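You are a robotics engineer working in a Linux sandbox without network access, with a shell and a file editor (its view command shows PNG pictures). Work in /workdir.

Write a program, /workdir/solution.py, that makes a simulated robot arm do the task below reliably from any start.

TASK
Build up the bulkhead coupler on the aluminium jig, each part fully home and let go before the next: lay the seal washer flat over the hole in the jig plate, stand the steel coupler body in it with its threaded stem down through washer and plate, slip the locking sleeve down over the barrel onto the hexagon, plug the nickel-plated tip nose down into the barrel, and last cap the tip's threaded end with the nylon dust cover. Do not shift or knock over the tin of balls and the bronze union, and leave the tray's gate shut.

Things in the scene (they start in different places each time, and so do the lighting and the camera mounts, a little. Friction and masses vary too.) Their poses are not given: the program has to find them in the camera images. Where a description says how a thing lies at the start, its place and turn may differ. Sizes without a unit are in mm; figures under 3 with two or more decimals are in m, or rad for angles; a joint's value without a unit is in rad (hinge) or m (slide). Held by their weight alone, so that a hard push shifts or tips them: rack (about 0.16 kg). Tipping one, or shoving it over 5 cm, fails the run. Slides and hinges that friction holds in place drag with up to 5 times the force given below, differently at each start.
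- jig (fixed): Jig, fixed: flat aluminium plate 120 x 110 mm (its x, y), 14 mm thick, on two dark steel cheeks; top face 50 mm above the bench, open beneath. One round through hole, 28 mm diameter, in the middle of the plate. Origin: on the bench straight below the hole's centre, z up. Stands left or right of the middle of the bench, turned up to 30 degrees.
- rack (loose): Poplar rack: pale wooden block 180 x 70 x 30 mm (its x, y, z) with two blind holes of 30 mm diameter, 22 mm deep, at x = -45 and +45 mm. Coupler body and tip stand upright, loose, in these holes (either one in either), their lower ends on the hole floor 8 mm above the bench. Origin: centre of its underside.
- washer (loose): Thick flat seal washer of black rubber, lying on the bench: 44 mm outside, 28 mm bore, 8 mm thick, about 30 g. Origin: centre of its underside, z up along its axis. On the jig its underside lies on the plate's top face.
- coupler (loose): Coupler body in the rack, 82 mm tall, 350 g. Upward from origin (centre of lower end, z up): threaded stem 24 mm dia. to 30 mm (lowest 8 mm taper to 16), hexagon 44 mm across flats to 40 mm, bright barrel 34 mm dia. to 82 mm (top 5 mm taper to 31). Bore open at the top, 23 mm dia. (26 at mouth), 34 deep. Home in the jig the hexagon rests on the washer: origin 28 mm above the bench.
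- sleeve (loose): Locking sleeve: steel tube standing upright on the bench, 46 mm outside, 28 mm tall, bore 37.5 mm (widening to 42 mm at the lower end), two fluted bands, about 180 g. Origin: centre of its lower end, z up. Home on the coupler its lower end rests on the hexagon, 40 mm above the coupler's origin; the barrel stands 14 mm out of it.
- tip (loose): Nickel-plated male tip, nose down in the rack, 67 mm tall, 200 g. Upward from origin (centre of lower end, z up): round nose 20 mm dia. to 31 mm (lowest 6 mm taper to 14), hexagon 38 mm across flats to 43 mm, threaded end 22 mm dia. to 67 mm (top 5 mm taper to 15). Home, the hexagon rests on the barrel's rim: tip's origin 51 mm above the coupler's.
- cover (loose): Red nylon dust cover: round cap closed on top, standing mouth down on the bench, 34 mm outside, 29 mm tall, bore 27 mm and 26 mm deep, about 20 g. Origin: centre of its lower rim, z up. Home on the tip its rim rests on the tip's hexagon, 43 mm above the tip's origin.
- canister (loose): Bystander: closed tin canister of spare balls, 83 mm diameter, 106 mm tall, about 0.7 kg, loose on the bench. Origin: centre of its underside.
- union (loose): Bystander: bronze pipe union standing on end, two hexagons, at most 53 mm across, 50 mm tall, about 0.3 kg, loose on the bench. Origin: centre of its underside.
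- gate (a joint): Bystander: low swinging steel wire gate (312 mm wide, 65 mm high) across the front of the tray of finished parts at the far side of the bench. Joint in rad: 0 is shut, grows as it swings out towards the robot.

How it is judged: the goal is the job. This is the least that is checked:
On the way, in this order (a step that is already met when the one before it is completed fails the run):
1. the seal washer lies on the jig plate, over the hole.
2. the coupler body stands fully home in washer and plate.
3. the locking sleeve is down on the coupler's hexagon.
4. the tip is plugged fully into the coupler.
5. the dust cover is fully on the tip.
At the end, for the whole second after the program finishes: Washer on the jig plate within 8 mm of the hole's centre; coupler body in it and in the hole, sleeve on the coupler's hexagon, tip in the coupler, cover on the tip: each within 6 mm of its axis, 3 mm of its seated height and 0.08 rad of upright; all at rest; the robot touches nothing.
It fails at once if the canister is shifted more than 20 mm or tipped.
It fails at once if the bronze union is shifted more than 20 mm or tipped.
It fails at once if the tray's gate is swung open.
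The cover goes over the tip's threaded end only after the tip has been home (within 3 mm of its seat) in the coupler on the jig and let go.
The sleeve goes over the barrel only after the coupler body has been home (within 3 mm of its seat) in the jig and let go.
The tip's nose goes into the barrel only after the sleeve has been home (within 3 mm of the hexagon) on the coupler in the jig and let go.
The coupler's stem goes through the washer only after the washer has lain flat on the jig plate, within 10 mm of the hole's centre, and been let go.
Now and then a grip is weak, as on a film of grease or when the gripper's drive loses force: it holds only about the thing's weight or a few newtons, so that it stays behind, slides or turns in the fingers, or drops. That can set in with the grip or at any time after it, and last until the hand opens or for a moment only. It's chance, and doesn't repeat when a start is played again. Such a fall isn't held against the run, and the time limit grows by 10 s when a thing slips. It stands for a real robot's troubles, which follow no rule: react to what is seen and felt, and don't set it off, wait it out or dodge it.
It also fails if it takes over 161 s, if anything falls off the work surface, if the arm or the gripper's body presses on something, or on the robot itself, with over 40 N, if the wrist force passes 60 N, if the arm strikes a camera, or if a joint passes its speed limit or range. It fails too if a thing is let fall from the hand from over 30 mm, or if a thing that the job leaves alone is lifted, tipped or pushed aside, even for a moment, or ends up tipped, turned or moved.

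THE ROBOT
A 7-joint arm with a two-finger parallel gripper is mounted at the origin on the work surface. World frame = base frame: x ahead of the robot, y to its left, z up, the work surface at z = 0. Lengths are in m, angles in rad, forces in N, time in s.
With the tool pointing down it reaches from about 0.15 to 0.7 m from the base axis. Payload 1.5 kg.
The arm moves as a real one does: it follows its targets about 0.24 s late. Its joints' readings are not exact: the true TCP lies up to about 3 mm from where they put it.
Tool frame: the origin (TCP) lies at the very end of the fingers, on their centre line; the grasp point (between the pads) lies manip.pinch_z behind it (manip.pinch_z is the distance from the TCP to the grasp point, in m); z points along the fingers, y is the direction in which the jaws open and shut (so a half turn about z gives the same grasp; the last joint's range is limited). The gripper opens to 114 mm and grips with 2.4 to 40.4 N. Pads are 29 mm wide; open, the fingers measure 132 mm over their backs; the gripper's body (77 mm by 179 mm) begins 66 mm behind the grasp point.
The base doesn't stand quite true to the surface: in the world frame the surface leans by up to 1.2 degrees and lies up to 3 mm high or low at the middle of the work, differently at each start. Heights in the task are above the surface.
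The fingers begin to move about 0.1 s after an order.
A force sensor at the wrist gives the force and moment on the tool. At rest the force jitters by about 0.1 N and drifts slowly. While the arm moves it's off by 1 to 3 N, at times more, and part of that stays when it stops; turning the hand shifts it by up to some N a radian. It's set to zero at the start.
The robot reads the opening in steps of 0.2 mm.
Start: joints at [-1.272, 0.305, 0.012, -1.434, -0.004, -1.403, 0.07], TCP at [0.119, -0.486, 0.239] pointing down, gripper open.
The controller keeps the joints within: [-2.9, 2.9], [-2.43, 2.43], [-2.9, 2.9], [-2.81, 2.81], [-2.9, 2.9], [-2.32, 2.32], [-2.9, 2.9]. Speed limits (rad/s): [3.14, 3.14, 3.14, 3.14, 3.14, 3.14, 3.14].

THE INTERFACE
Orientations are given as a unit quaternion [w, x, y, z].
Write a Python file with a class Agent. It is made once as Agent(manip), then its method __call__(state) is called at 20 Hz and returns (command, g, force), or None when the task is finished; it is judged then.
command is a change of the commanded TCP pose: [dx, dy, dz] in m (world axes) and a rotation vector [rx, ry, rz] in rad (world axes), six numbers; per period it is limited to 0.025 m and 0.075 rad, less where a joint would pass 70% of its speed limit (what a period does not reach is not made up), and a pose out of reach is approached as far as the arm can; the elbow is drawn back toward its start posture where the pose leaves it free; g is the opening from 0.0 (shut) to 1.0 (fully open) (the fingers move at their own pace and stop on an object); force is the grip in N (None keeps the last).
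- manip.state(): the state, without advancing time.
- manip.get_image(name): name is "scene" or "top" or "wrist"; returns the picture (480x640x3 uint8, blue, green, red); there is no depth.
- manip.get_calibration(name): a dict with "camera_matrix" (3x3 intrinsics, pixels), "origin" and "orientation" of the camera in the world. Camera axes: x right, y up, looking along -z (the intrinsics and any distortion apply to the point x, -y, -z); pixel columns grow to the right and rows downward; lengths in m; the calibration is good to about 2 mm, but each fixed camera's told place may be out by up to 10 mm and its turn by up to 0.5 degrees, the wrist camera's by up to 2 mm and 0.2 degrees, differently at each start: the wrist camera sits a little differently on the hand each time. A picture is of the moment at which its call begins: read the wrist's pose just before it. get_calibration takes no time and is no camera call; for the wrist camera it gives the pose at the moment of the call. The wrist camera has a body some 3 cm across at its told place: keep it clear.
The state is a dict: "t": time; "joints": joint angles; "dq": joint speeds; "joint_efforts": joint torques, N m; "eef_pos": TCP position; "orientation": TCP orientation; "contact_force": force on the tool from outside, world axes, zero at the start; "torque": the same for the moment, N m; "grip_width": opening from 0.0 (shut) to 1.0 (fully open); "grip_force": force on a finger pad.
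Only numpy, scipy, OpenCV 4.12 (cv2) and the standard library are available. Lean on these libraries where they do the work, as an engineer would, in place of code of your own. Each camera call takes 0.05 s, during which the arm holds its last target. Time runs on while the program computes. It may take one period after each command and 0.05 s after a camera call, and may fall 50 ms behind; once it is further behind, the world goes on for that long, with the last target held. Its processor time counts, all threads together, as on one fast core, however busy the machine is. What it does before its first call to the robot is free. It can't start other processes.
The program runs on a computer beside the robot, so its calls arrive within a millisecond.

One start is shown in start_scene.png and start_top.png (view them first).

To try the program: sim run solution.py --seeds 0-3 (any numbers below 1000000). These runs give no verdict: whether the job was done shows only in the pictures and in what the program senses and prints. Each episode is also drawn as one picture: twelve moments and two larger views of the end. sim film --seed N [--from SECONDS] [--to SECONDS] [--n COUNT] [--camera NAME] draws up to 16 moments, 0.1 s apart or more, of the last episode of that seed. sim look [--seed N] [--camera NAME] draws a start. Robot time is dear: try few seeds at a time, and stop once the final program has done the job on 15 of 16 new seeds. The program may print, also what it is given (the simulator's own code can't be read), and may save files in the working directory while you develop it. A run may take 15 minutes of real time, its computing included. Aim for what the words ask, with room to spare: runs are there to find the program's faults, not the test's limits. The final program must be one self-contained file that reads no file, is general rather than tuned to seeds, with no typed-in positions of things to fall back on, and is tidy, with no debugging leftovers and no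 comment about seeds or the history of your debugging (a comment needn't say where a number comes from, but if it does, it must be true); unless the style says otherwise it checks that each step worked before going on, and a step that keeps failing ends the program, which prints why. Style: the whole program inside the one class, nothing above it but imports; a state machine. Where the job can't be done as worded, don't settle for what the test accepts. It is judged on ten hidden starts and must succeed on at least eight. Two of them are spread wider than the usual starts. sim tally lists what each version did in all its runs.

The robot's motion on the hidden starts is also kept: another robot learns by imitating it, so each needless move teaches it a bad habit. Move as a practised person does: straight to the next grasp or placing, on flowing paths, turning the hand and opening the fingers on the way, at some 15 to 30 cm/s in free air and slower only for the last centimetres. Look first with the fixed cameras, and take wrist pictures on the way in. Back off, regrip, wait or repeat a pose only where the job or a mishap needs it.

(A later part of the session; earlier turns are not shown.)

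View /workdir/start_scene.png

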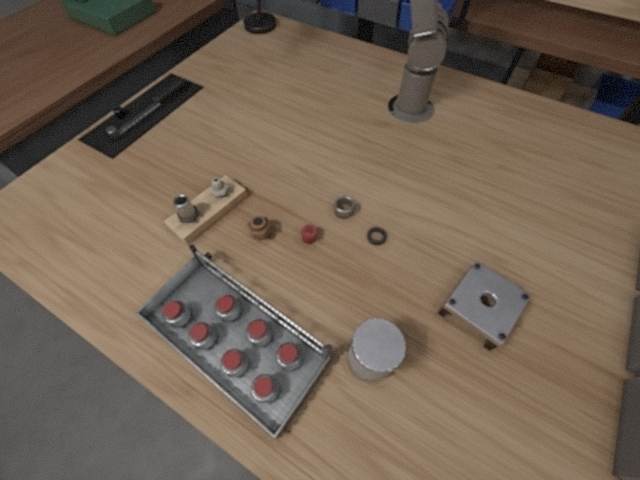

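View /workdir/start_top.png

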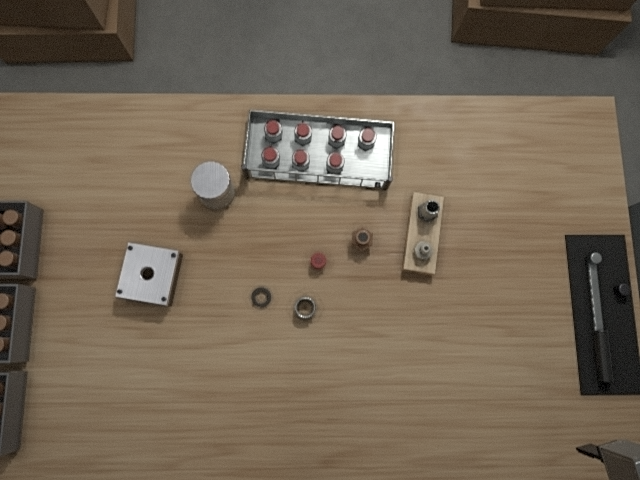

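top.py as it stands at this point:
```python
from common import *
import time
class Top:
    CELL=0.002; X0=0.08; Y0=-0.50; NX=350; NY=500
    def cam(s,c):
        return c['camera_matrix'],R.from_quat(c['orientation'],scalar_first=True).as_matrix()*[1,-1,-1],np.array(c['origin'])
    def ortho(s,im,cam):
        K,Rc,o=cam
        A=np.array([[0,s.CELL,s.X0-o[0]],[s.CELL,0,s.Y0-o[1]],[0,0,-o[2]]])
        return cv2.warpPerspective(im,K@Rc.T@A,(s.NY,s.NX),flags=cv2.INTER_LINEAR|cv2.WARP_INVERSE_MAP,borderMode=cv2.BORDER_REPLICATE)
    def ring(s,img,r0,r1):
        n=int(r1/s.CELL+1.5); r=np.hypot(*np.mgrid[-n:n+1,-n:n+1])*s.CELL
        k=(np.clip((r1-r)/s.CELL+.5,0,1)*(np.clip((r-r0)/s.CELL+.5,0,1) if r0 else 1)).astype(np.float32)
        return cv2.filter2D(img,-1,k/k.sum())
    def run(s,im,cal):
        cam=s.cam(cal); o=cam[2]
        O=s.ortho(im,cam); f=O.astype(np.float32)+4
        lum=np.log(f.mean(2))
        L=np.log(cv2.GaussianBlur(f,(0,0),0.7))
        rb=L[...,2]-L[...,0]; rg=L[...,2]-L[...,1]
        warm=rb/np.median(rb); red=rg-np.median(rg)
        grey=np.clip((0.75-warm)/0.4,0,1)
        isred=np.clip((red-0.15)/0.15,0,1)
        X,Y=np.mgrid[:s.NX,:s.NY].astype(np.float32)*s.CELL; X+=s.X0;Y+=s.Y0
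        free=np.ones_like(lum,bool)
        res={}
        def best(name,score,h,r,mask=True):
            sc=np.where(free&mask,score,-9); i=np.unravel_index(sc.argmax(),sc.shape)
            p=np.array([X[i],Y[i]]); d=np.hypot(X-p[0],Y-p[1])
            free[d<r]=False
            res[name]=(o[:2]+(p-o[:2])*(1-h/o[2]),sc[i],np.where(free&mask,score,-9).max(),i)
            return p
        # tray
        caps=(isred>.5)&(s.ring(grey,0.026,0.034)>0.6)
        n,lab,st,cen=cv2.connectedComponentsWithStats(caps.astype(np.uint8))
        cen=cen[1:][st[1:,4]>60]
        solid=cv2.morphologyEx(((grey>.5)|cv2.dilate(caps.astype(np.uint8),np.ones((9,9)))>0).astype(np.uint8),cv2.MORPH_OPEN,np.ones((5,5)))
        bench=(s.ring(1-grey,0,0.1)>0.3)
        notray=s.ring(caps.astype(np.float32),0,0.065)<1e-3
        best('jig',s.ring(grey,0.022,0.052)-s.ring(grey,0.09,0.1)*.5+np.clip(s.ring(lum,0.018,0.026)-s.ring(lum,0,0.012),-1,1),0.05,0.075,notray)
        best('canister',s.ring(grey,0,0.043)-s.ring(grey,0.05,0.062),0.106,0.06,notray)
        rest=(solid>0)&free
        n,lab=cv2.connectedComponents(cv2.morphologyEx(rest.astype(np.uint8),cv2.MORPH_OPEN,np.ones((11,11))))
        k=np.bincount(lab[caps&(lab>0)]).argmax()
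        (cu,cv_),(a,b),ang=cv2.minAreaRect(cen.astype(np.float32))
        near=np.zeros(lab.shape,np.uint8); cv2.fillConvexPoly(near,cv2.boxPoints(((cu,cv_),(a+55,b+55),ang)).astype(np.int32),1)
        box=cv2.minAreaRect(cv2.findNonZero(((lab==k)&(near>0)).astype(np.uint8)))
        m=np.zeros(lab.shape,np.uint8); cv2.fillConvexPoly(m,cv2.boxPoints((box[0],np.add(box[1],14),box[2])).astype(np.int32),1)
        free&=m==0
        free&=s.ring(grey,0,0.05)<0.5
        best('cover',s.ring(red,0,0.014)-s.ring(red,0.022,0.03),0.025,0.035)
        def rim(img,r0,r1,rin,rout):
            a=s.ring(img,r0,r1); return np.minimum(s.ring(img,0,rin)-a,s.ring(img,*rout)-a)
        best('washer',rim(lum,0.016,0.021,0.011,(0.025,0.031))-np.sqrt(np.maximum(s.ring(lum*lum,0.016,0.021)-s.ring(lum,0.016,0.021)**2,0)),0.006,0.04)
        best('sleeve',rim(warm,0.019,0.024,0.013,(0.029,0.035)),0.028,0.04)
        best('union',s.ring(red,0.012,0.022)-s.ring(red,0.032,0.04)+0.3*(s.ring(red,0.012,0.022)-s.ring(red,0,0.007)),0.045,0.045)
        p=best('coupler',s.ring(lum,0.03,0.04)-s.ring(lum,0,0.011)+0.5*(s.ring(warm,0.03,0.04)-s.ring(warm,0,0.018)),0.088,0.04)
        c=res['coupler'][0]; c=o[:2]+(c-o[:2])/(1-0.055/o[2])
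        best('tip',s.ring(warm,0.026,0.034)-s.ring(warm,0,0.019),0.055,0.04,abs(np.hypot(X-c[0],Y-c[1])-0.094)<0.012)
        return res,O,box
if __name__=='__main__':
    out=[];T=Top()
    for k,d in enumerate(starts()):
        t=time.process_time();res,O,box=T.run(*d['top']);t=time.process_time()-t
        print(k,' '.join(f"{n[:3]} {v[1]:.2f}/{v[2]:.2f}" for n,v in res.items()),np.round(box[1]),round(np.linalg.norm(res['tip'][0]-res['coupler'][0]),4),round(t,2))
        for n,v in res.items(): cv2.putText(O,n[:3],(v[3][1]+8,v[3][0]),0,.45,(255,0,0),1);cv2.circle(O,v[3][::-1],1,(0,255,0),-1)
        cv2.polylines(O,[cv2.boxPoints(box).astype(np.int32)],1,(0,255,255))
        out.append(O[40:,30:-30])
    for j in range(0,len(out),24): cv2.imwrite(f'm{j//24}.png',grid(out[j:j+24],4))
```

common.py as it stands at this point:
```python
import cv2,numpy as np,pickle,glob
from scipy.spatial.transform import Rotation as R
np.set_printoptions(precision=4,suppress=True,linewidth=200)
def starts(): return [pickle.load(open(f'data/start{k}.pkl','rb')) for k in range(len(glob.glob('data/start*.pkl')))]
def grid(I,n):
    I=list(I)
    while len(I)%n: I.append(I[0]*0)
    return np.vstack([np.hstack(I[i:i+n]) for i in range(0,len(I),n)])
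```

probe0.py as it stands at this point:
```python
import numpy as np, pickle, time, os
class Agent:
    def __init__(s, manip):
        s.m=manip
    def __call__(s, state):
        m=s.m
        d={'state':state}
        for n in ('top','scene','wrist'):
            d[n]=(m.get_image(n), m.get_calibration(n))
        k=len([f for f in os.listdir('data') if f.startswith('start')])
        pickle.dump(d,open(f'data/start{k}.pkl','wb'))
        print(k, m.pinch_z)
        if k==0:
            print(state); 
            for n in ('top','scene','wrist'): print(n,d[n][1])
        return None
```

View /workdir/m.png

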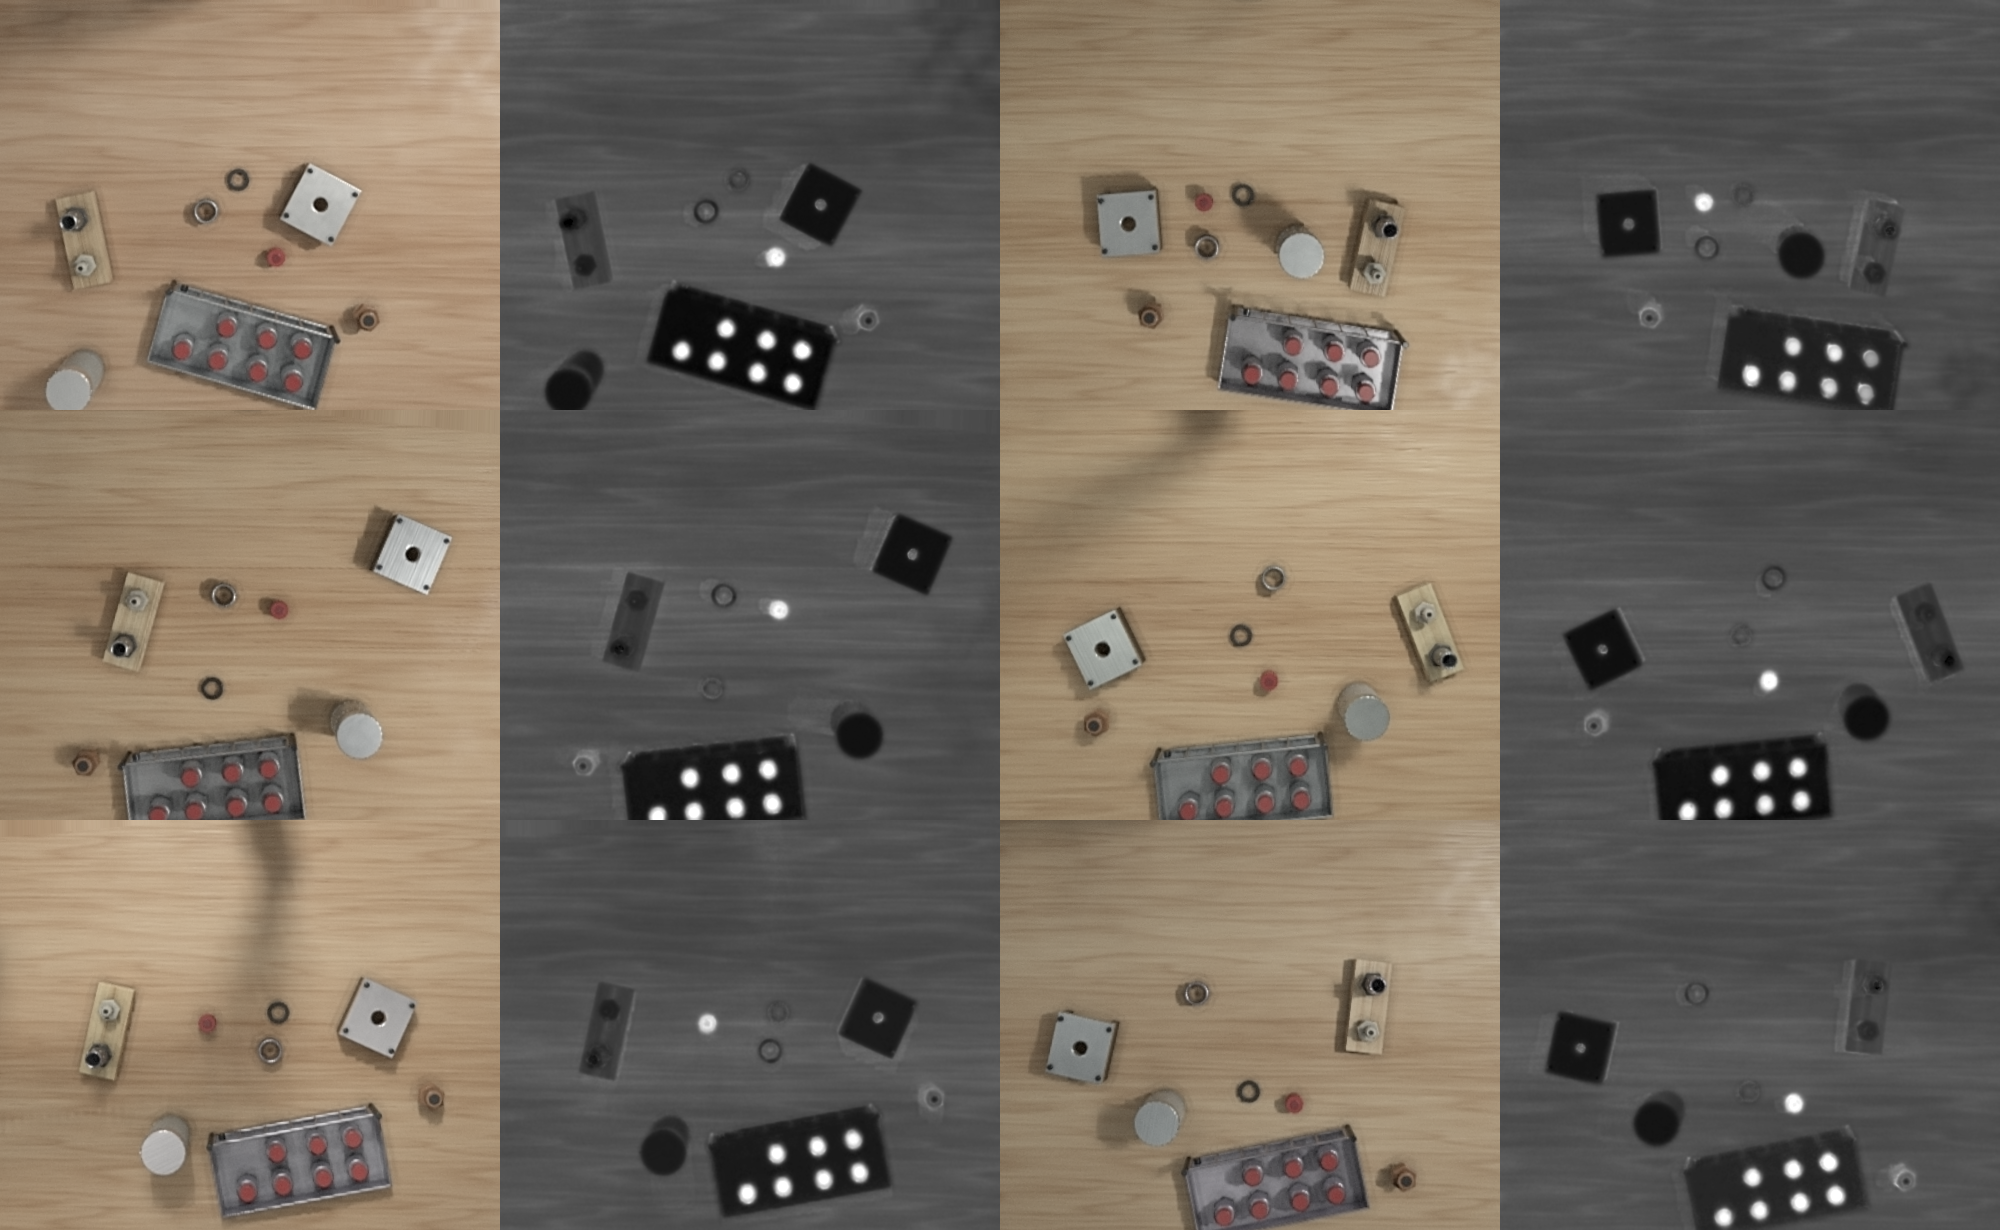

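```bash
cd /workdir; sed -i 's/X0=0.08; Y0=-0.50; NX=350; NY=500/X0=0.14; Y0=-0.54; NX=420; NY=540/' top.py; sed -i 's/O\[40:,30:-30\]/O[70:,30:-30]/' top.py; python3 top.py
```

View /workdir/m0.png

```text
0 jig 2.00/1.06 can 0.84/0.46 cov 0.36/0.07 was 0.57/0.03 sle 0.57/0.11 uni 0.10/0.06 cou 1.83/0.63 tip 0.59/0.10 [172.  83.] 0.0891 0.34
1 jig 2.00/1.02 can 0.99/0.46 cov 0.37/0.07 was 0.52/0.00 sle 0.52/0.13 uni 0.11/0.05 cou 2.14/1.31 tip 0.50/0.11 [135.  85.] 0.09 0.25
2 jig 2.00/1.07 can 0.98/0.46 cov 0.34/0.08 was 0.66/0.03 sle 0.55/0.11 uni 0.09/0.07 cou 1.95/0.64 tip 0.42/0.06 [ 83. 171.] 0.0917 0.25
3 jig 2.00/1.09 can 0.90/0.48 cov 0.40/0.07 was 0.53/0.08 sle 0.45/0.13 uni 0.11/0.07 cou 1.86/0.50 tip 0.38/0.09 [ 82. 170.] 0.0925 0.25
4 jig 2.00/1.04 can 0.83/0.48 cov 0.31/0.06 was 0.50/-0.00 sle 0.58/0.12 uni 0.08/0.06 cou 1.60/0.46 tip 0.51/0.08 [ 82. 171.] 0.0918 0.25
5 jig 2.00/1.05 can 0.88/0.48 cov 0.40/0.09 was 0.67/0.11 sle 0.49/0.12 uni 0.12/0.05 cou 2.29/0.59 tip 0.47/0.14 [ 82. 170.] 0.0898 0.24
6 jig 2.00/1.36 can 0.96/0.45 cov 0.33/0.08 was 0.48/0.01 sle 0.64/0.16 uni 0.10/0.07 cou 1.94/1.37 tip 0.47/0.06 [ 73. 141.] 0.09 0.24
7 jig 2.00/0.78 can 0.82/0.45 cov 0.28/0.05 was 0.48/0.06 sle 0.45/0.09 uni 0.07/0.06 cou 0.91/0.36 tip 0.44/0.14 [171.  83.] 0.0896 0.25
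8 jig 2.00/1.06 can 0.84/0.46 cov 0.33/0.07 was 0.55/0.01 sle 0.50/0.15 uni 0.10/0.08 cou 1.90/0.47 tip 0.43/0.09 [ 90. 171.] 0.088 0.25
9 jig 2.00/1.08 can 0.82/0.46 cov 0.35/0.07 was 0.60/0.04 sle 0.51/0.11 uni 0.09/0.09 cou 1.99/0.56 tip 0.36/0.07 [ 82. 170.] 0.0904 0.26
10 jig 2.00/1.10 can 0.85/0.47 cov 0.30/0.07 was 0.48/0.01 sle 0.54/0.12 uni 0.10/0.07 cou 1.66/0.36 tip 0.40/0.10 [170.  89.] 0.0896 0.25
11 jig 1.07/0.83 can 0.80/0.48 cov 0.36/0.07 was 0.61/-0.00 sle 0.50/0.13 uni 0.09/0.08 cou 0.47/0.44 tip 0.10/0.06 [ 84. 171.] 0.0936 0.26
12 jig 2.00/1.06 can 0.85/0.45 cov 0.35/0.07 was 0.47/0.00 sle 0.63/0.14 uni 0.09/0.08 cou 1.88/0.51 tip 0.45/0.08 [ 83. 171.] 0.0902 0.25
13 jig 2.00/0.95 can 0.89/0.47 cov 0.28/0.06 was 0.42/0.01 sle 0.46/0.09 uni 0.06/0.05 cou 1.20/0.51 tip 0.36/0.10 [ 84. 171.] 0.0917 0.26
14 jig 2.00/1.05 can 0.67/0.46 cov 0.39/0.07 was 0.51/0.02 sle 0.59/0.14 uni 0.09/0.07 cou 1.87/0.83 tip 0.39/0.11 [171.  84.] 0.089 0.26
15 jig 2.00/0.86 can 0.85/0.46 cov 0.26/0.06 was 0.30/0.01 sle 0.54/0.15 uni 0.08/0.05 cou 0.96/0.46 tip 0.39/0.08 [171.  83.] 0.089 0.25
16 jig 2.00/1.09 can 0.96/0.48 cov 0.36/0.06 was 0.46/0.02 sle 0.58/0.13 uni 0.10/0.07 cou 1.98/0.79 tip 0.43/0.08 [ 83. 172.] 0.0881 0.26
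17 jig 2.00/0.82 can 0.93/0.48 cov 0.30/0.06 was 0.48/0.07 sle 0.47/0.09 uni 0.09/0.06 cou 1.06/0.56 tip 0.45/0.07 [ 82. 171.] 0.086 0.25
18 jig 2.00/1.07 can 0.86/0.46 cov 0.39/0.06 was 0.60/0.08 sle 0.59/0.13 uni 0.10/0.06 cou 1.70/0.55 tip 0.52/0.15 [ 84. 170.] 0.0912 0.25
19 jig 2.00/0.81 can 0.97/0.45 cov 0.29/0.07 was 0.39/0.00 sle 0.51/0.09 uni 0.07/0.06 cou 1.02/0.57 tip 0.51/0.04 [ 84. 171.] 0.0899 0.26
20 jig 1.88/1.01 can 0.88/0.45 cov 0.36/0.06 was 0.50/0.02 sle 0.58/0.12 uni 0.10/0.07 cou 1.82/0.55 tip 0.48/0.07 [173.  86.] 0.0878 0.26
21 jig 2.00/1.06 can 0.99/0.46 cov 0.24/0.06 was 0.46/0.04 sle 0.55/0.13 uni 0.07/0.07 cou 1.73/0.59 tip 0.37/0.12 [173.  83.] 0.0905 0.26
22 jig 2.00/1.11 can 0.98/0.46 cov 0.33/0.07 was 0.53/0.06 sle 0.52/0.15 uni 0.12/0.07 cou 1.79/0.81 tip 0.43/0.30 [ 80. 105.] 0.0914 0.25
23 jig 2.00/1.35 can 0.98/0.46 cov 0.35/0.06 was 0.50/0.01 sle 0.63/0.12 uni 0.08/0.05 cou 2.22/0.83 tip 0.38/0.11 [135.  91.] 0.0913 0.25
```

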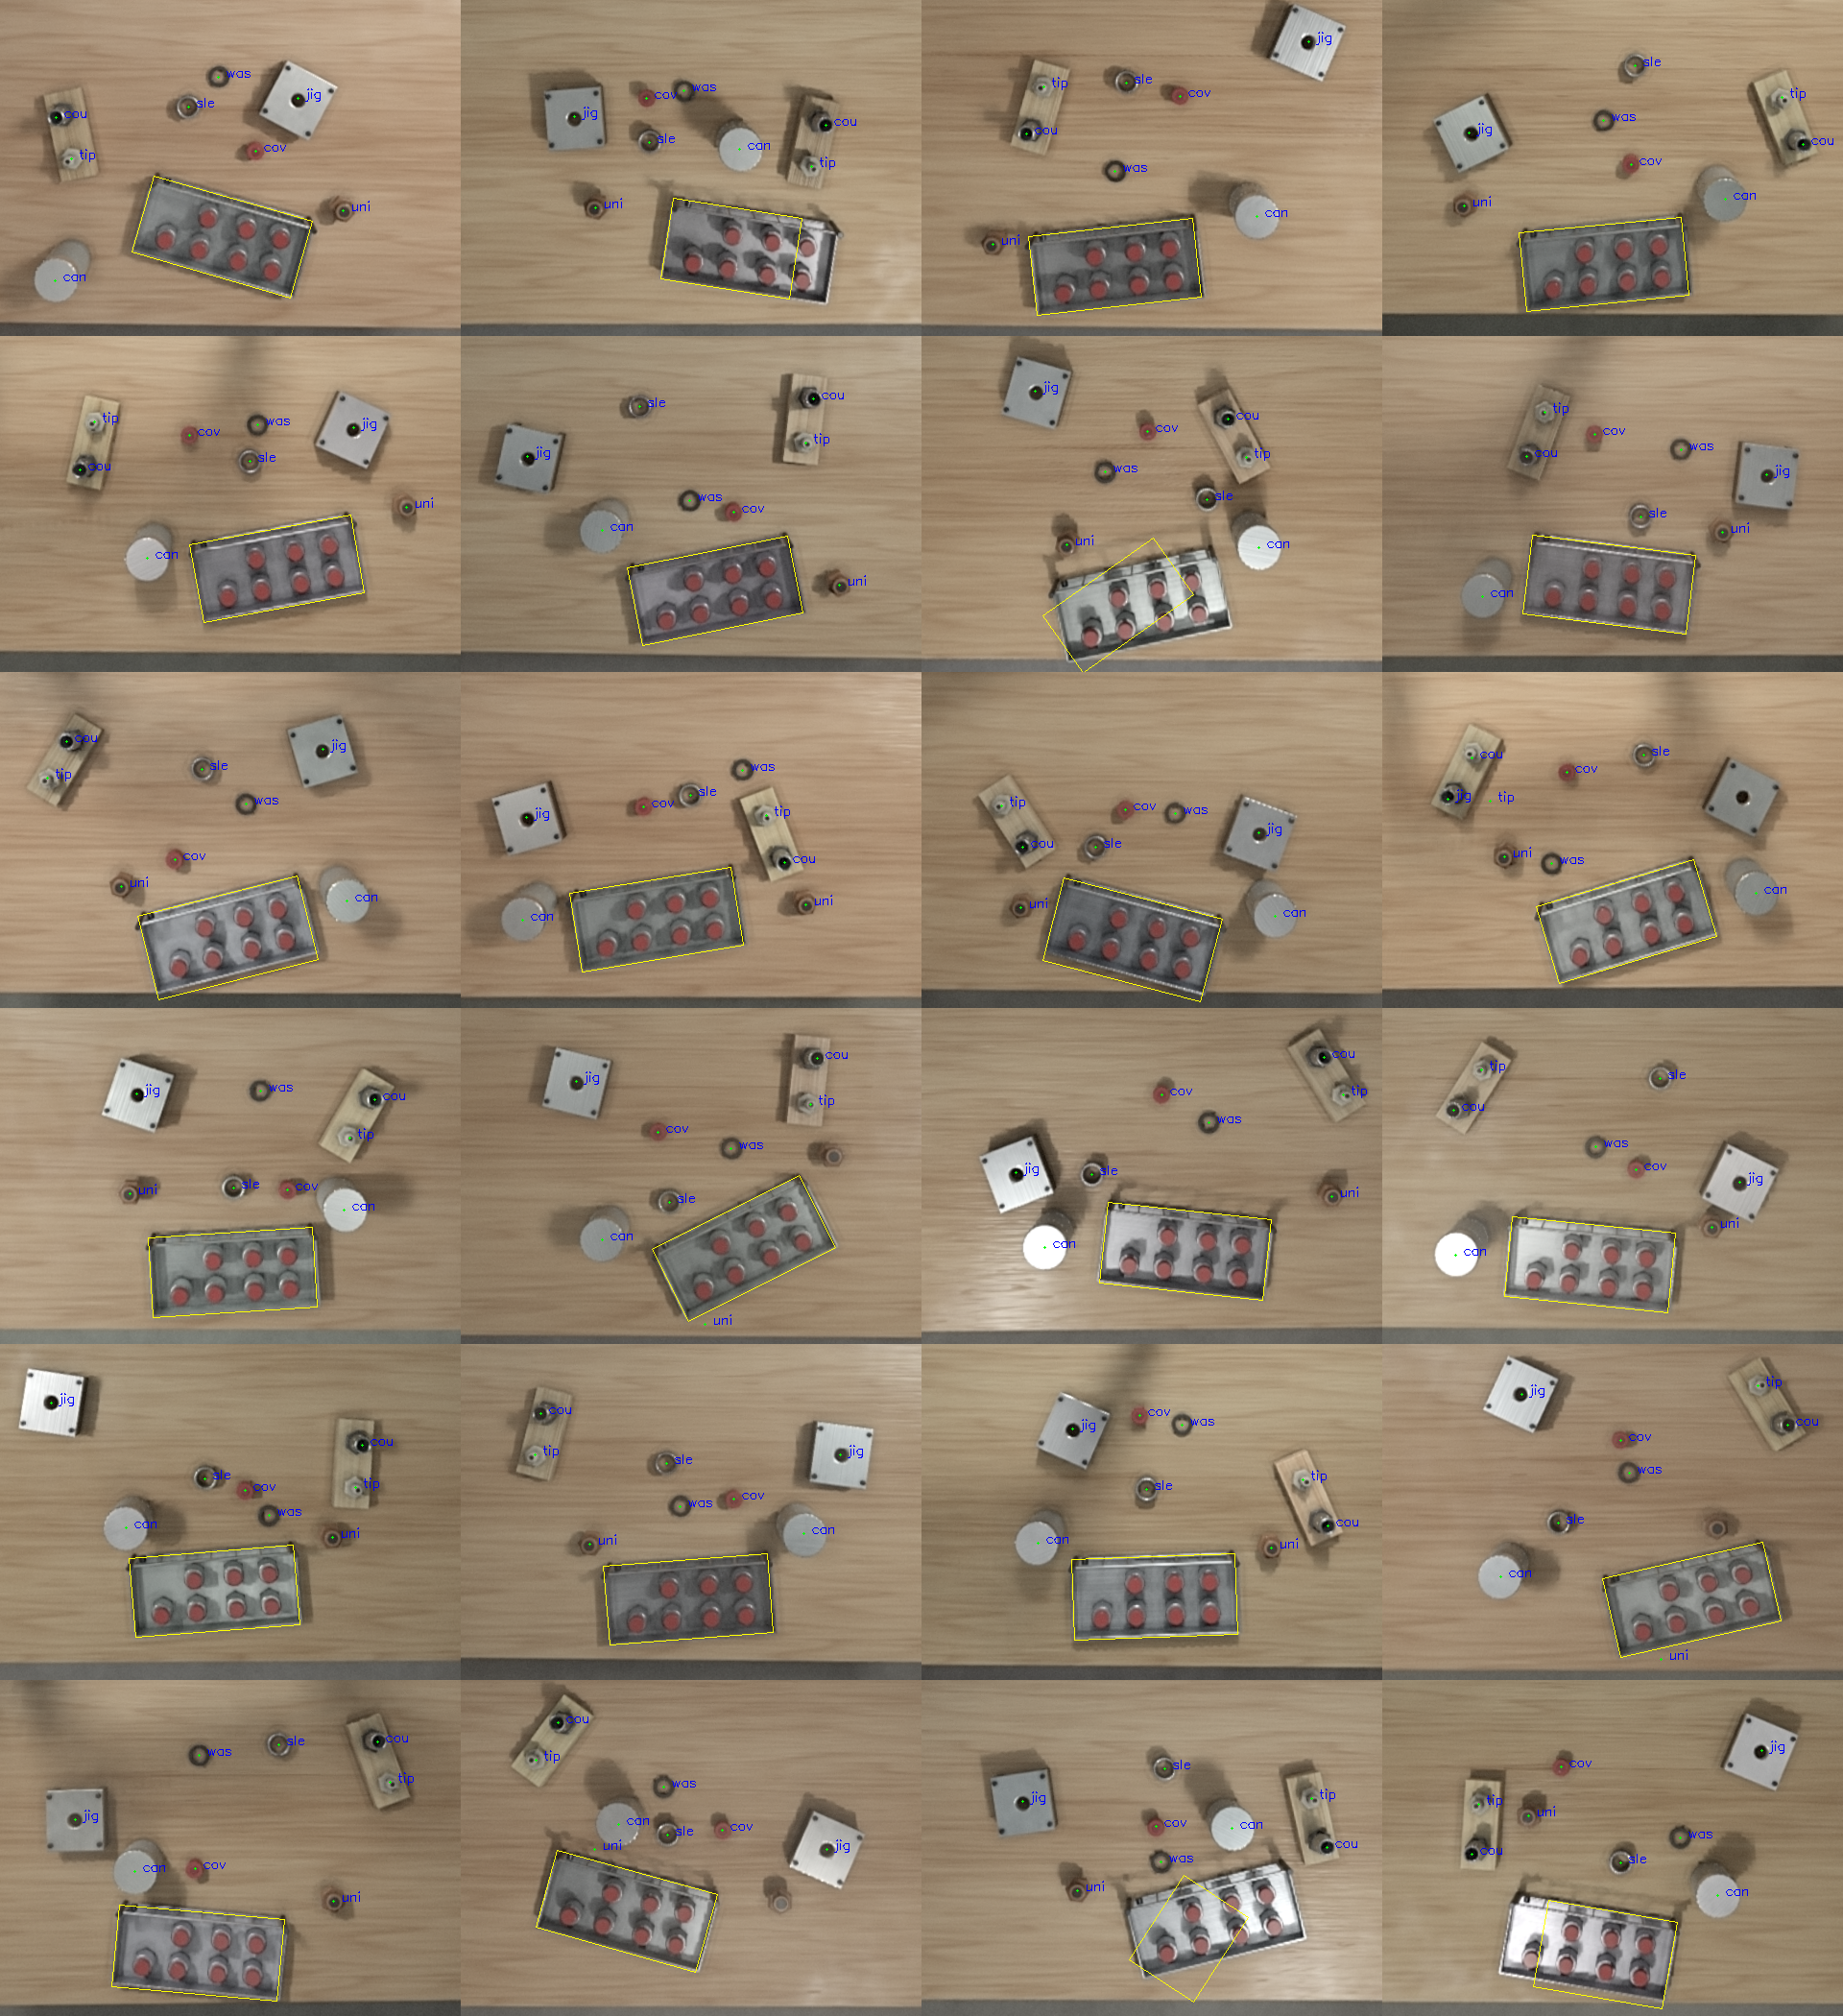

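```bash
cd /workdir; python3 - <<'E'
src=open('top.py').read().split("if __name__")[0].replace("from common import *","import cv2,numpy as np,pickle\nfrom scipy.spatial.transform import Rotation as R")
src+='''
class Agent:
    def __init__(s,m):
        s.m=m; s.gen=s.run(); s.log=[]; s.pics=[]; s.g=1.0; s.f=20; s.tag=''
    def __call__(s,st):
        s.st=st
        try: c=next(s.gen)
        except StopIteration:
            pickle.dump((s.log,s.pics,s.res),open('data/probe1.pkl','wb')); return None
        s.log.append(dict(st,cp=s.p.copy(),g=s.g,tag=s.tag))
        return c,s.g,s.f
    def pic(s):
        c=s.m.get_calibration('wrist'); st=s.m.state(); s.pics.append((s.tag,st,c,s.m.get_image('wrist')))
    def to(s,p,yaw):
        Rn=R.from_euler('xz',[np.pi,yaw]); c=np.r_[p-s.p,(Rn*s.R.inv()).as_rotvec()]; s.p=np.array(p); s.R=Rn; s.yaw=yaw; return c
    def move(s,p,yaw,v=0.25,every=0):
        p=np.array(p);p0=s.p.copy();y0=s.yaw
        n=int(max(np.linalg.norm(p-p0)/v*1.5,abs(yaw-y0)*1.5/1.0,0.3)/0.05)+1
        for i in range(1,n+1):
            u=i/n;u=u*u*(3-2*u)
            if every and i%every==0: s.pic()
            yield s.to(p0+(p-p0)*u,y0+(yaw-y0)*u)
    def wait(s,n):
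        for i in range(n): yield np.zeros(6)
    def run(s):
        s.p=s.st['eef_pos'].copy(); s.R=R.from_quat(s.st['orientation'],scalar_first=True); x=s.R.apply([1,0,0]); s.yaw=np.arctan2(x[1],x[0])
        s.res=res=Top().run(s.m.get_image('top'),s.m.get_calibration('top'))[0]
        for n,h in (('tip',0.085),('coupler',0.10),('sleeve',0.04),('cover',0.04),('jig',0.07),('washer',0.02)):
            s.tag=n; xy=res[n][0]; s.g=0.7
            yield from s.move([*xy,0.17],0.)
            yield from s.wait(10); s.pic()
            yield from s.move([*xy,h],0.,v=0.15,every=4)
            yield from s.wait(10); s.pic()
            if n!='washer': yield from s.move([*xy,0.17],0.)
        s.tag='touch'; f0=s.st['contact_force'][2]
        while s.st['contact_force'][2]-f0<3 and s.p[2]>-0.02: yield s.to(s.p-[0,0,0.0005],0.)
        yield from s.wait(15)
        yield from s.move(s.p+[0,0,0.004],0.); yield from s.wait(10); s.pic()
        s.tag='close'; s.g=0.0; yield from s.wait(25); s.pic()
        s.tag='lift'
        yield from s.move([*xy,0.1],0.); yield from s.wait(5); s.pic()
        yield from s.move([*res['jig'][0],0.1],0.,every=5); yield from s.wait(10); s.pic()
        yield from s.move([*res['jig'][0],0.06],0.,every=5); yield from s.wait(10); s.pic()
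        s.g=0.7;s.tag='open'; yield from s.wait(15)
        yield from s.move([*res['jig'][0],0.15],0.,every=5);s.g=0; yield from s.wait(25); s.pic()
'''
open('probe1.py','w').write(src)
E
sim run probe1.py --seeds 0
python3 -c "
from common import *
log,pics,res=pickle.load(open('data/probe1.pkl','rb'))
print(len(pics),[p[0] for p in pics])
last={}
for i,p in enumerate(pics): last.setdefault(p[0],[]).append(p[3])
I=[]
for n in ('tip','coupler','sleeve','cover','jig','washer'): I+=[last[n][0],last[n][-1]]
cv2.imwrite('m.png',grid(I,3))
cv2.imwrite('m1.png',grid([p[3] for p in pics[-12:]],3))
"; python3 -c "import matplotlib"
```

View /workdir/m.png

View /workdir/m1.png

```text
seed 0: ran (39.18 s, 0.28 s of it while the program computed)
  peaks (forces smoothed over 0.04 s; joint_speed as a share of its limit): {'wrist_N': 12.75, 'joint_speed': 0.19}
seed 0 drawn, picture: /workdir/pics/film_25_0.png
1 run
56 ['tip', 'tip', 'tip', 'tip', 'tip', 'tip', 'coupler', 'coupler', 'coupler', 'coupler', 'coupler', 'sleeve', 'sleeve', 'sleeve', 'sleeve', 'sleeve', 'sleeve', 'sleeve', 'sleeve', 'cover', 'cover', 'cover', 'cover', 'cover', 'cover', 'cover', 'cover', 'jig', 'jig', 'jig', 'jig', 'jig', 'jig', 'jig', 'washer', 'washer', 'washer', 'washer', 'washer', 'washer', 'washer', 'washer', 'washer', 'touch', 'close', 'lift', 'lift', 'lift', 'lift', 'lift', 'lift', 'lift', 'lift', 'open', 'open', 'open']
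Traceback (most recent call last):
  File "<string>", line 1, in <module>
    import matplotlib
ModuleNotFoundError: No module named 'matplotlib'
```

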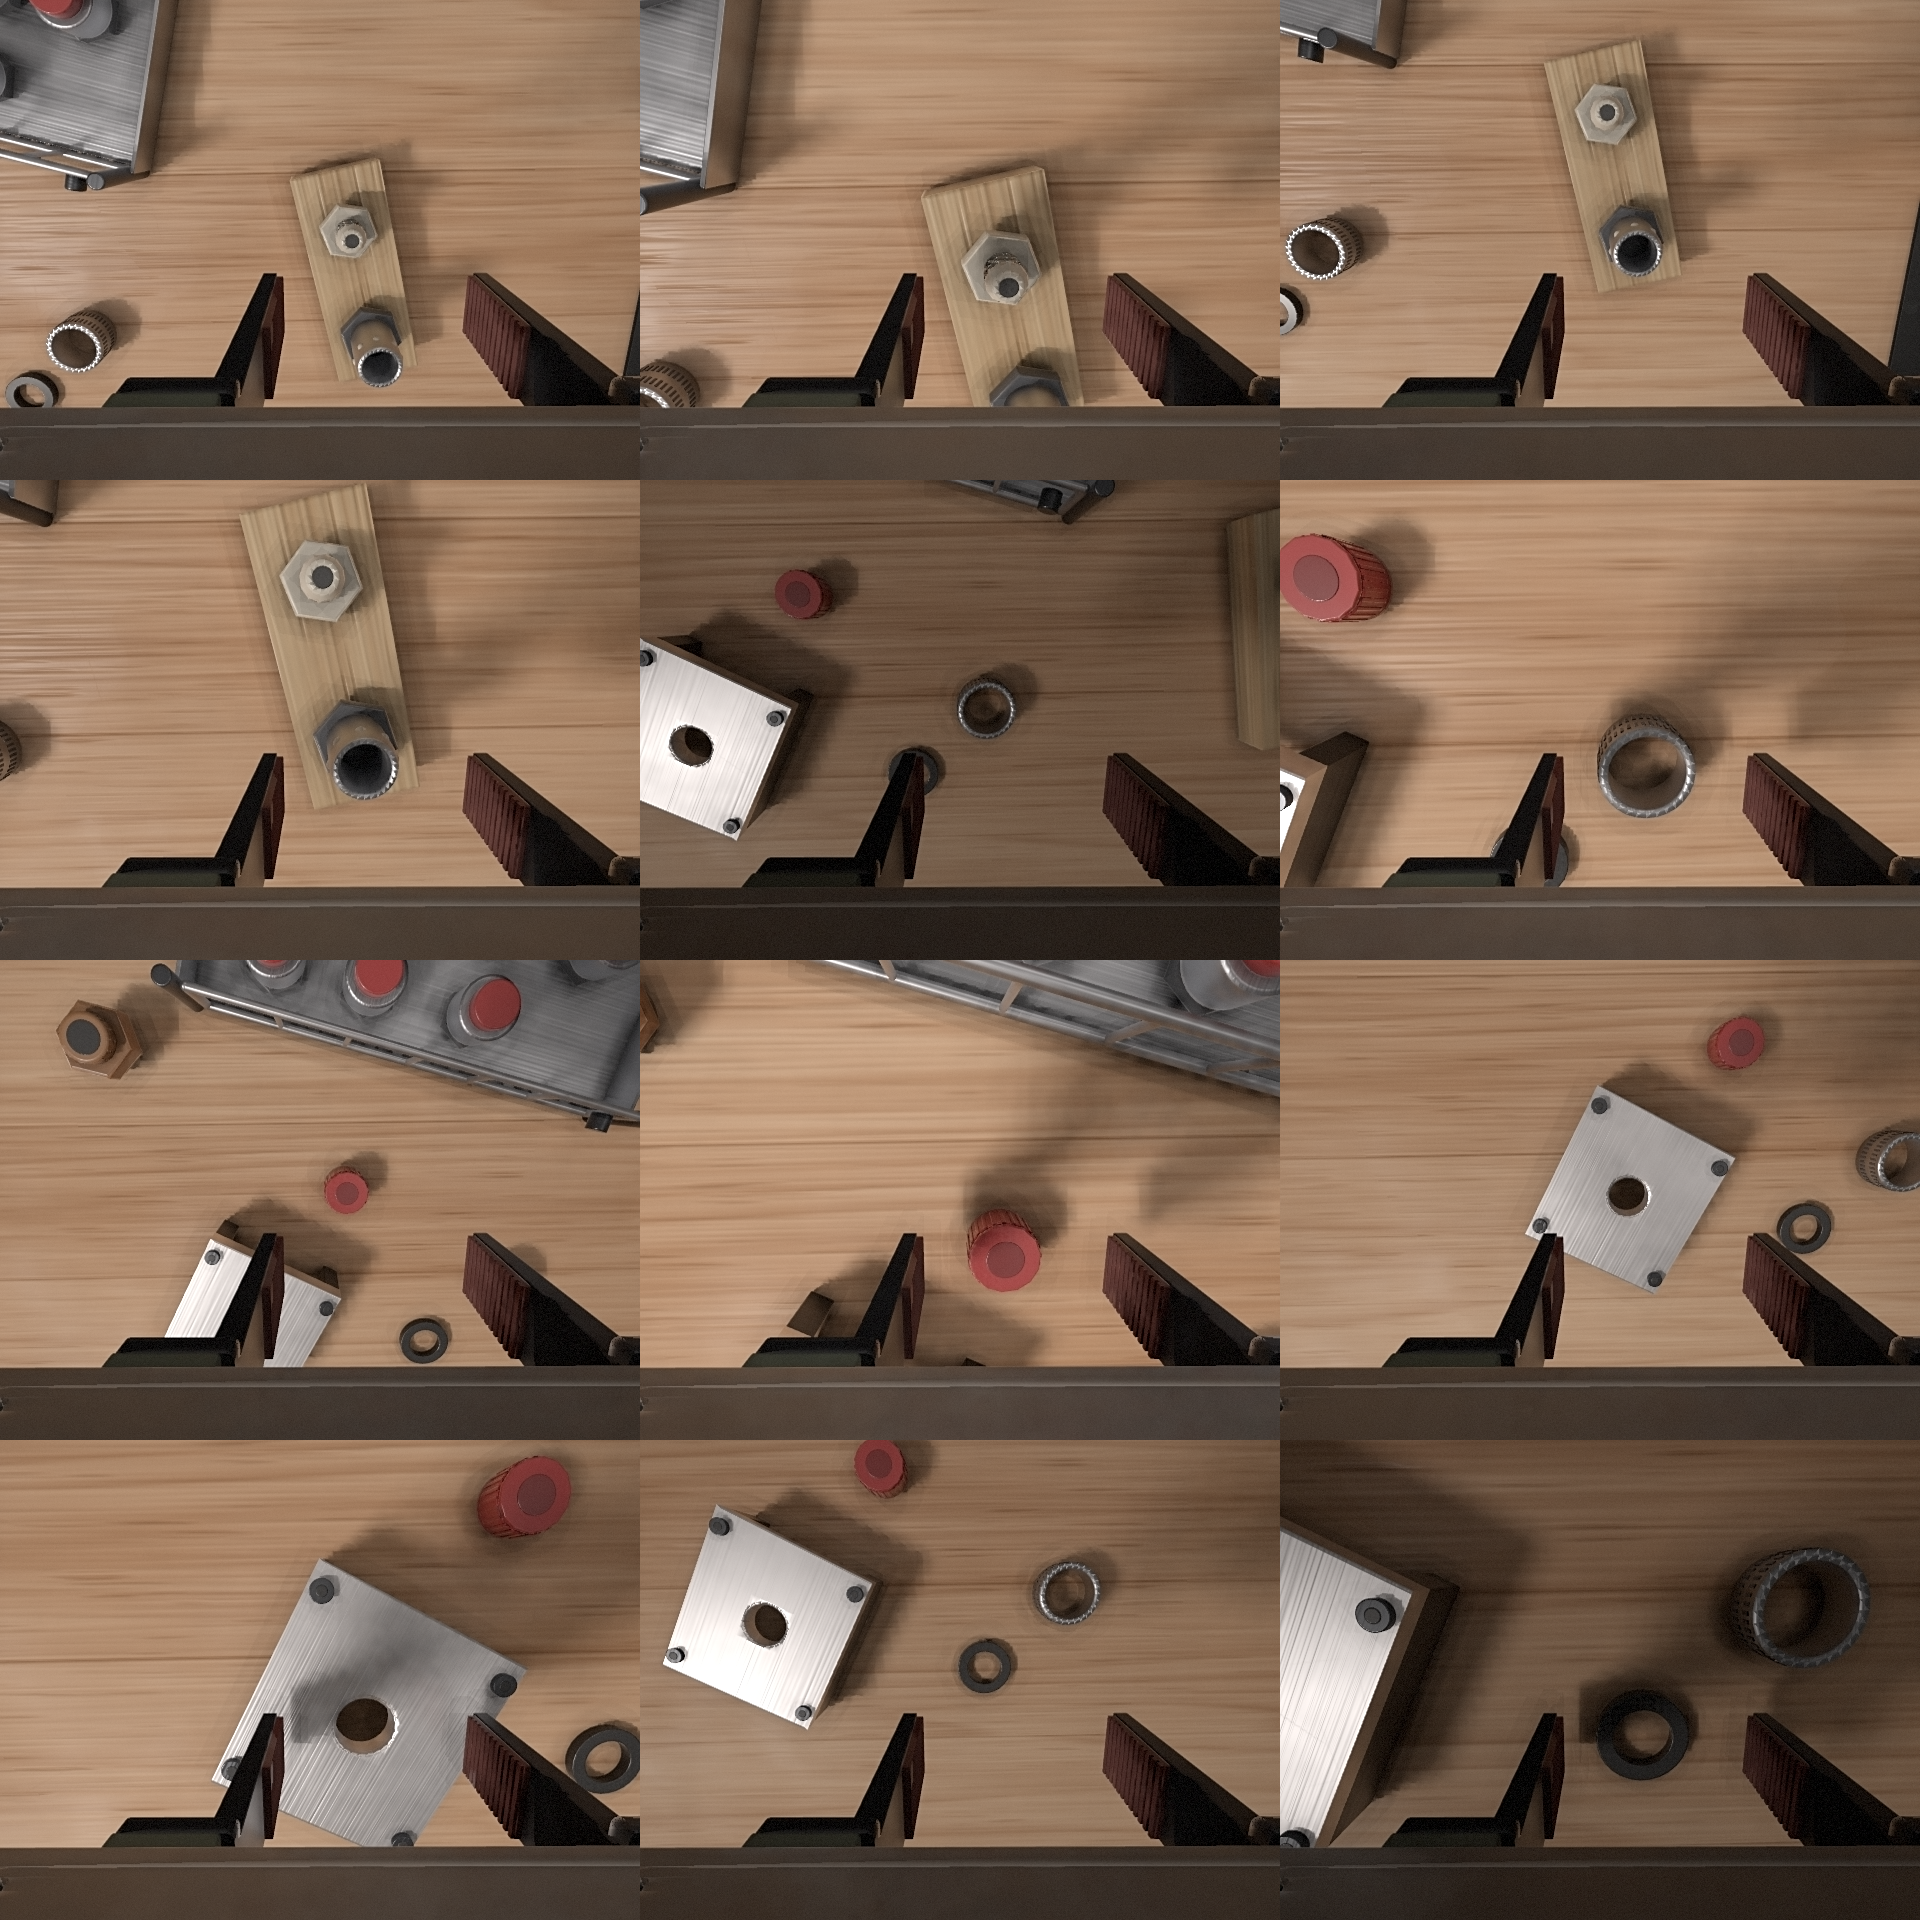

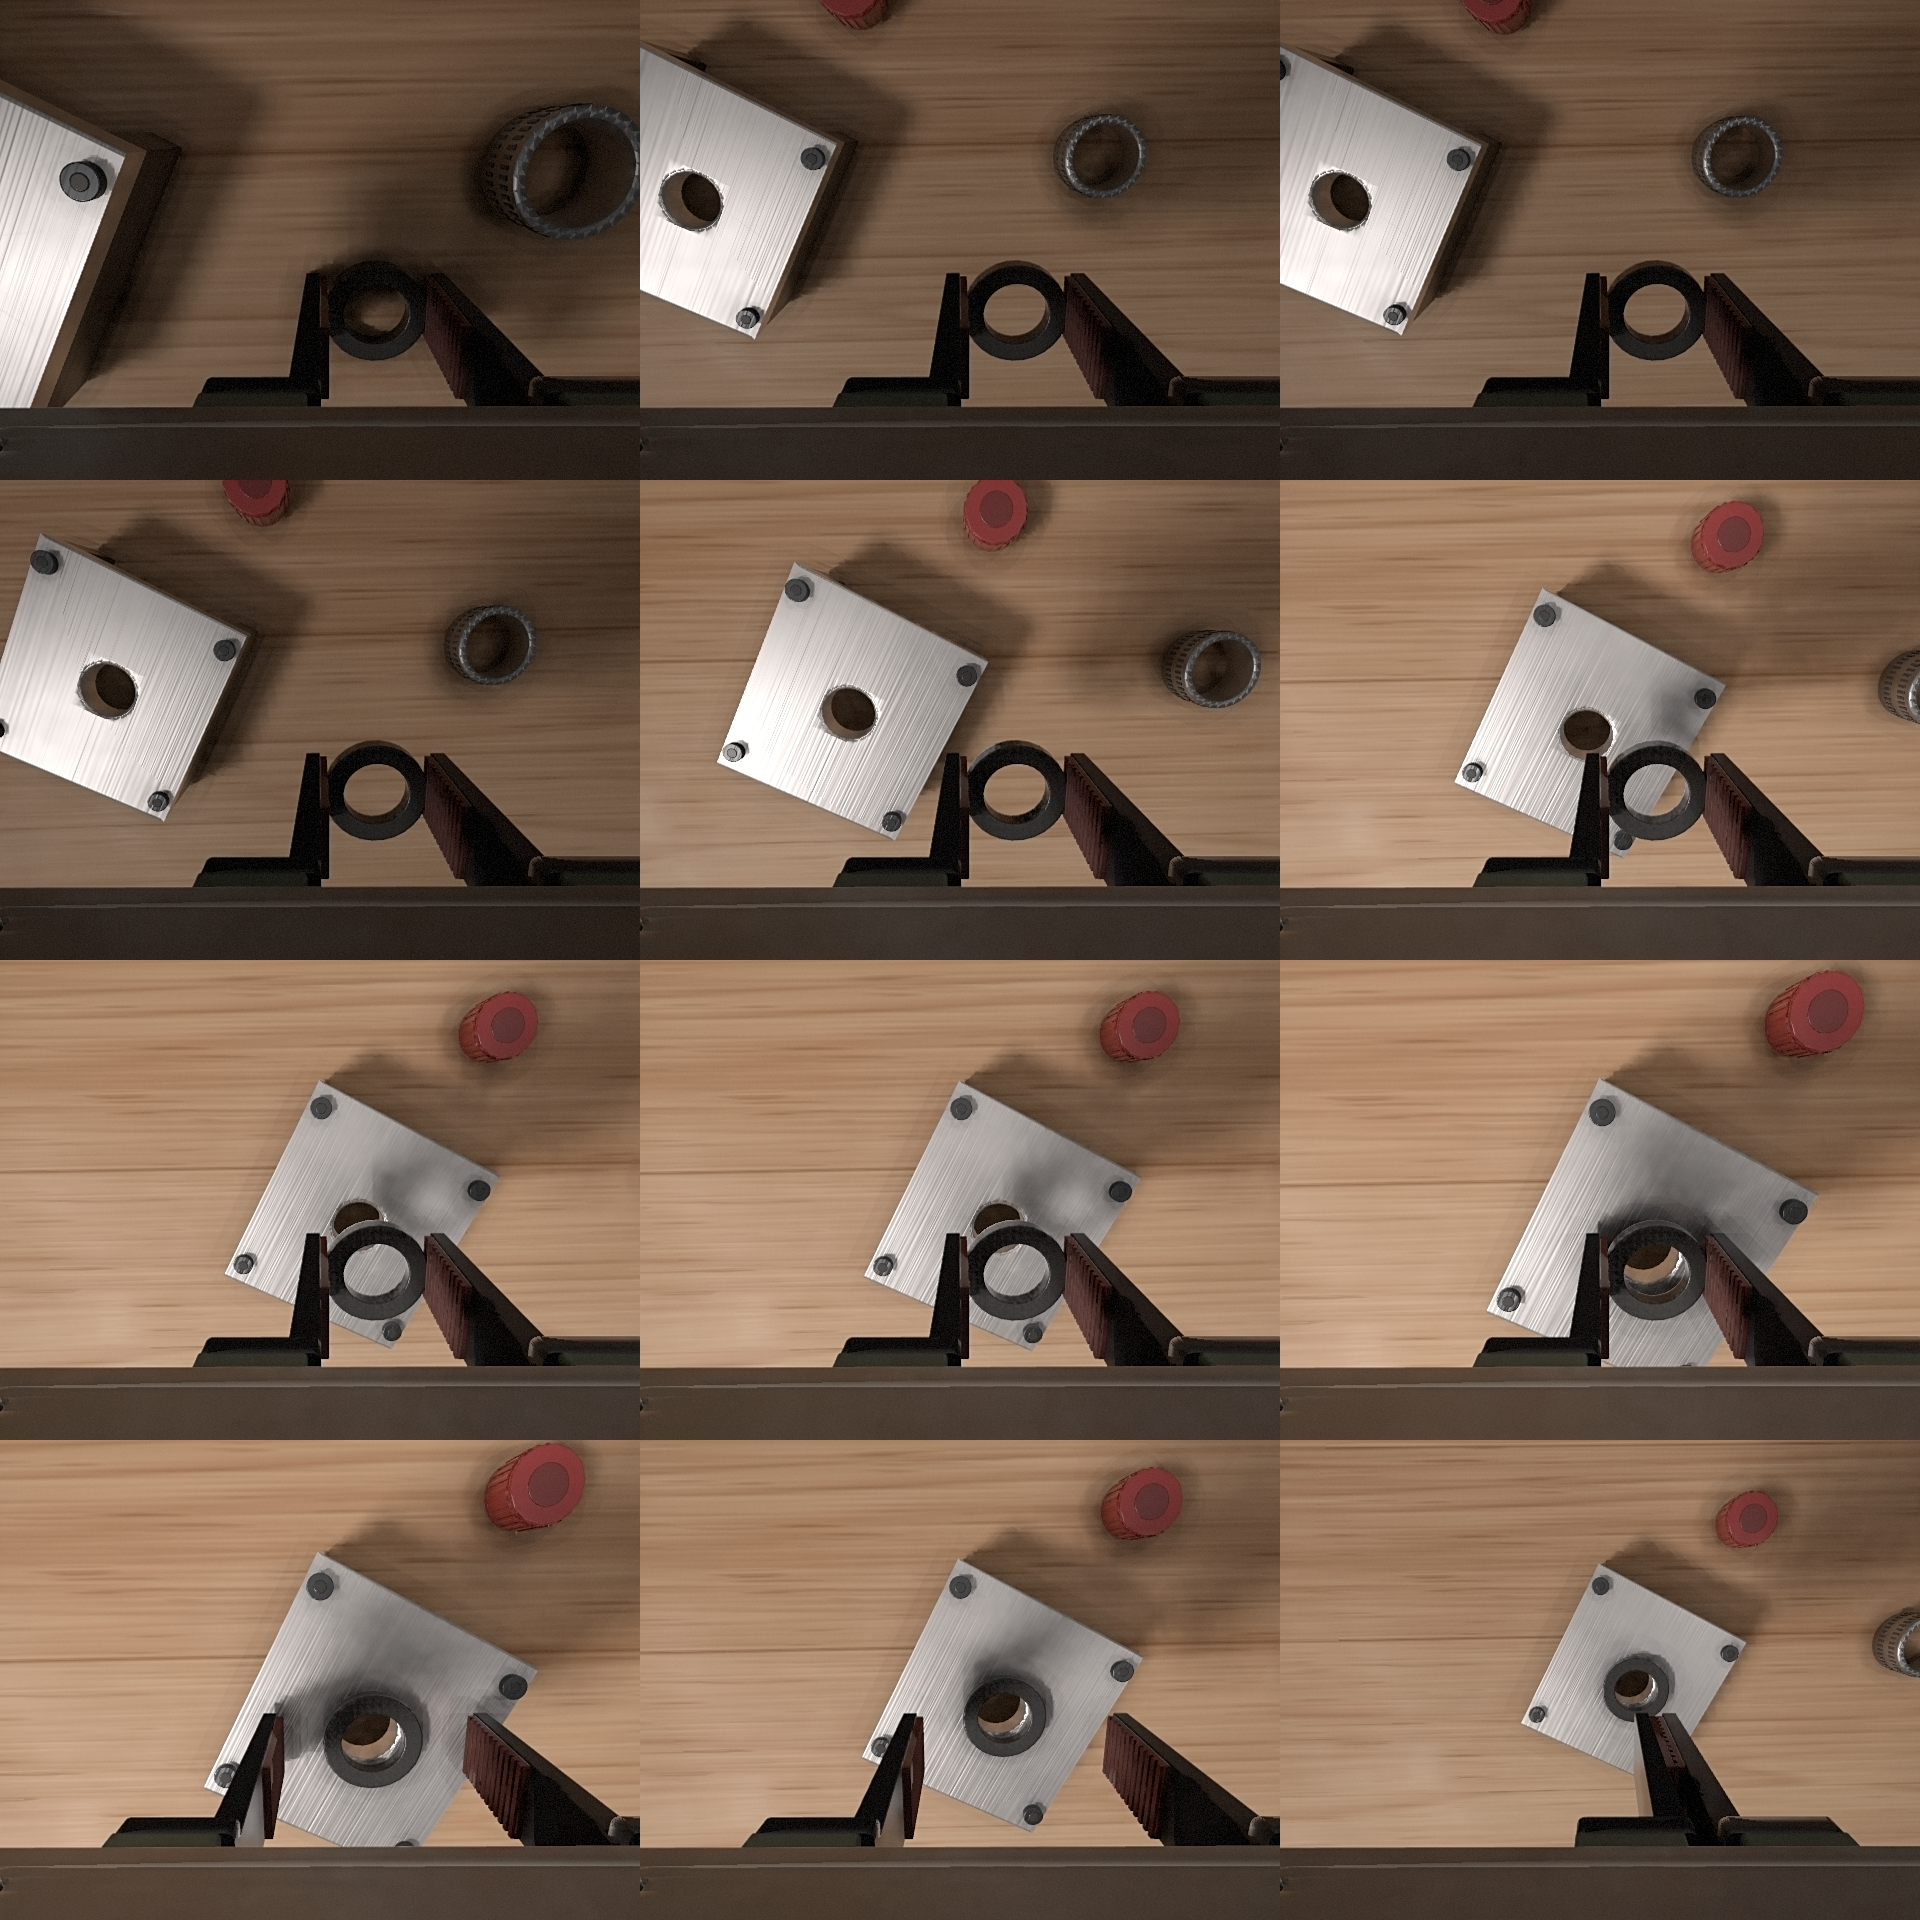

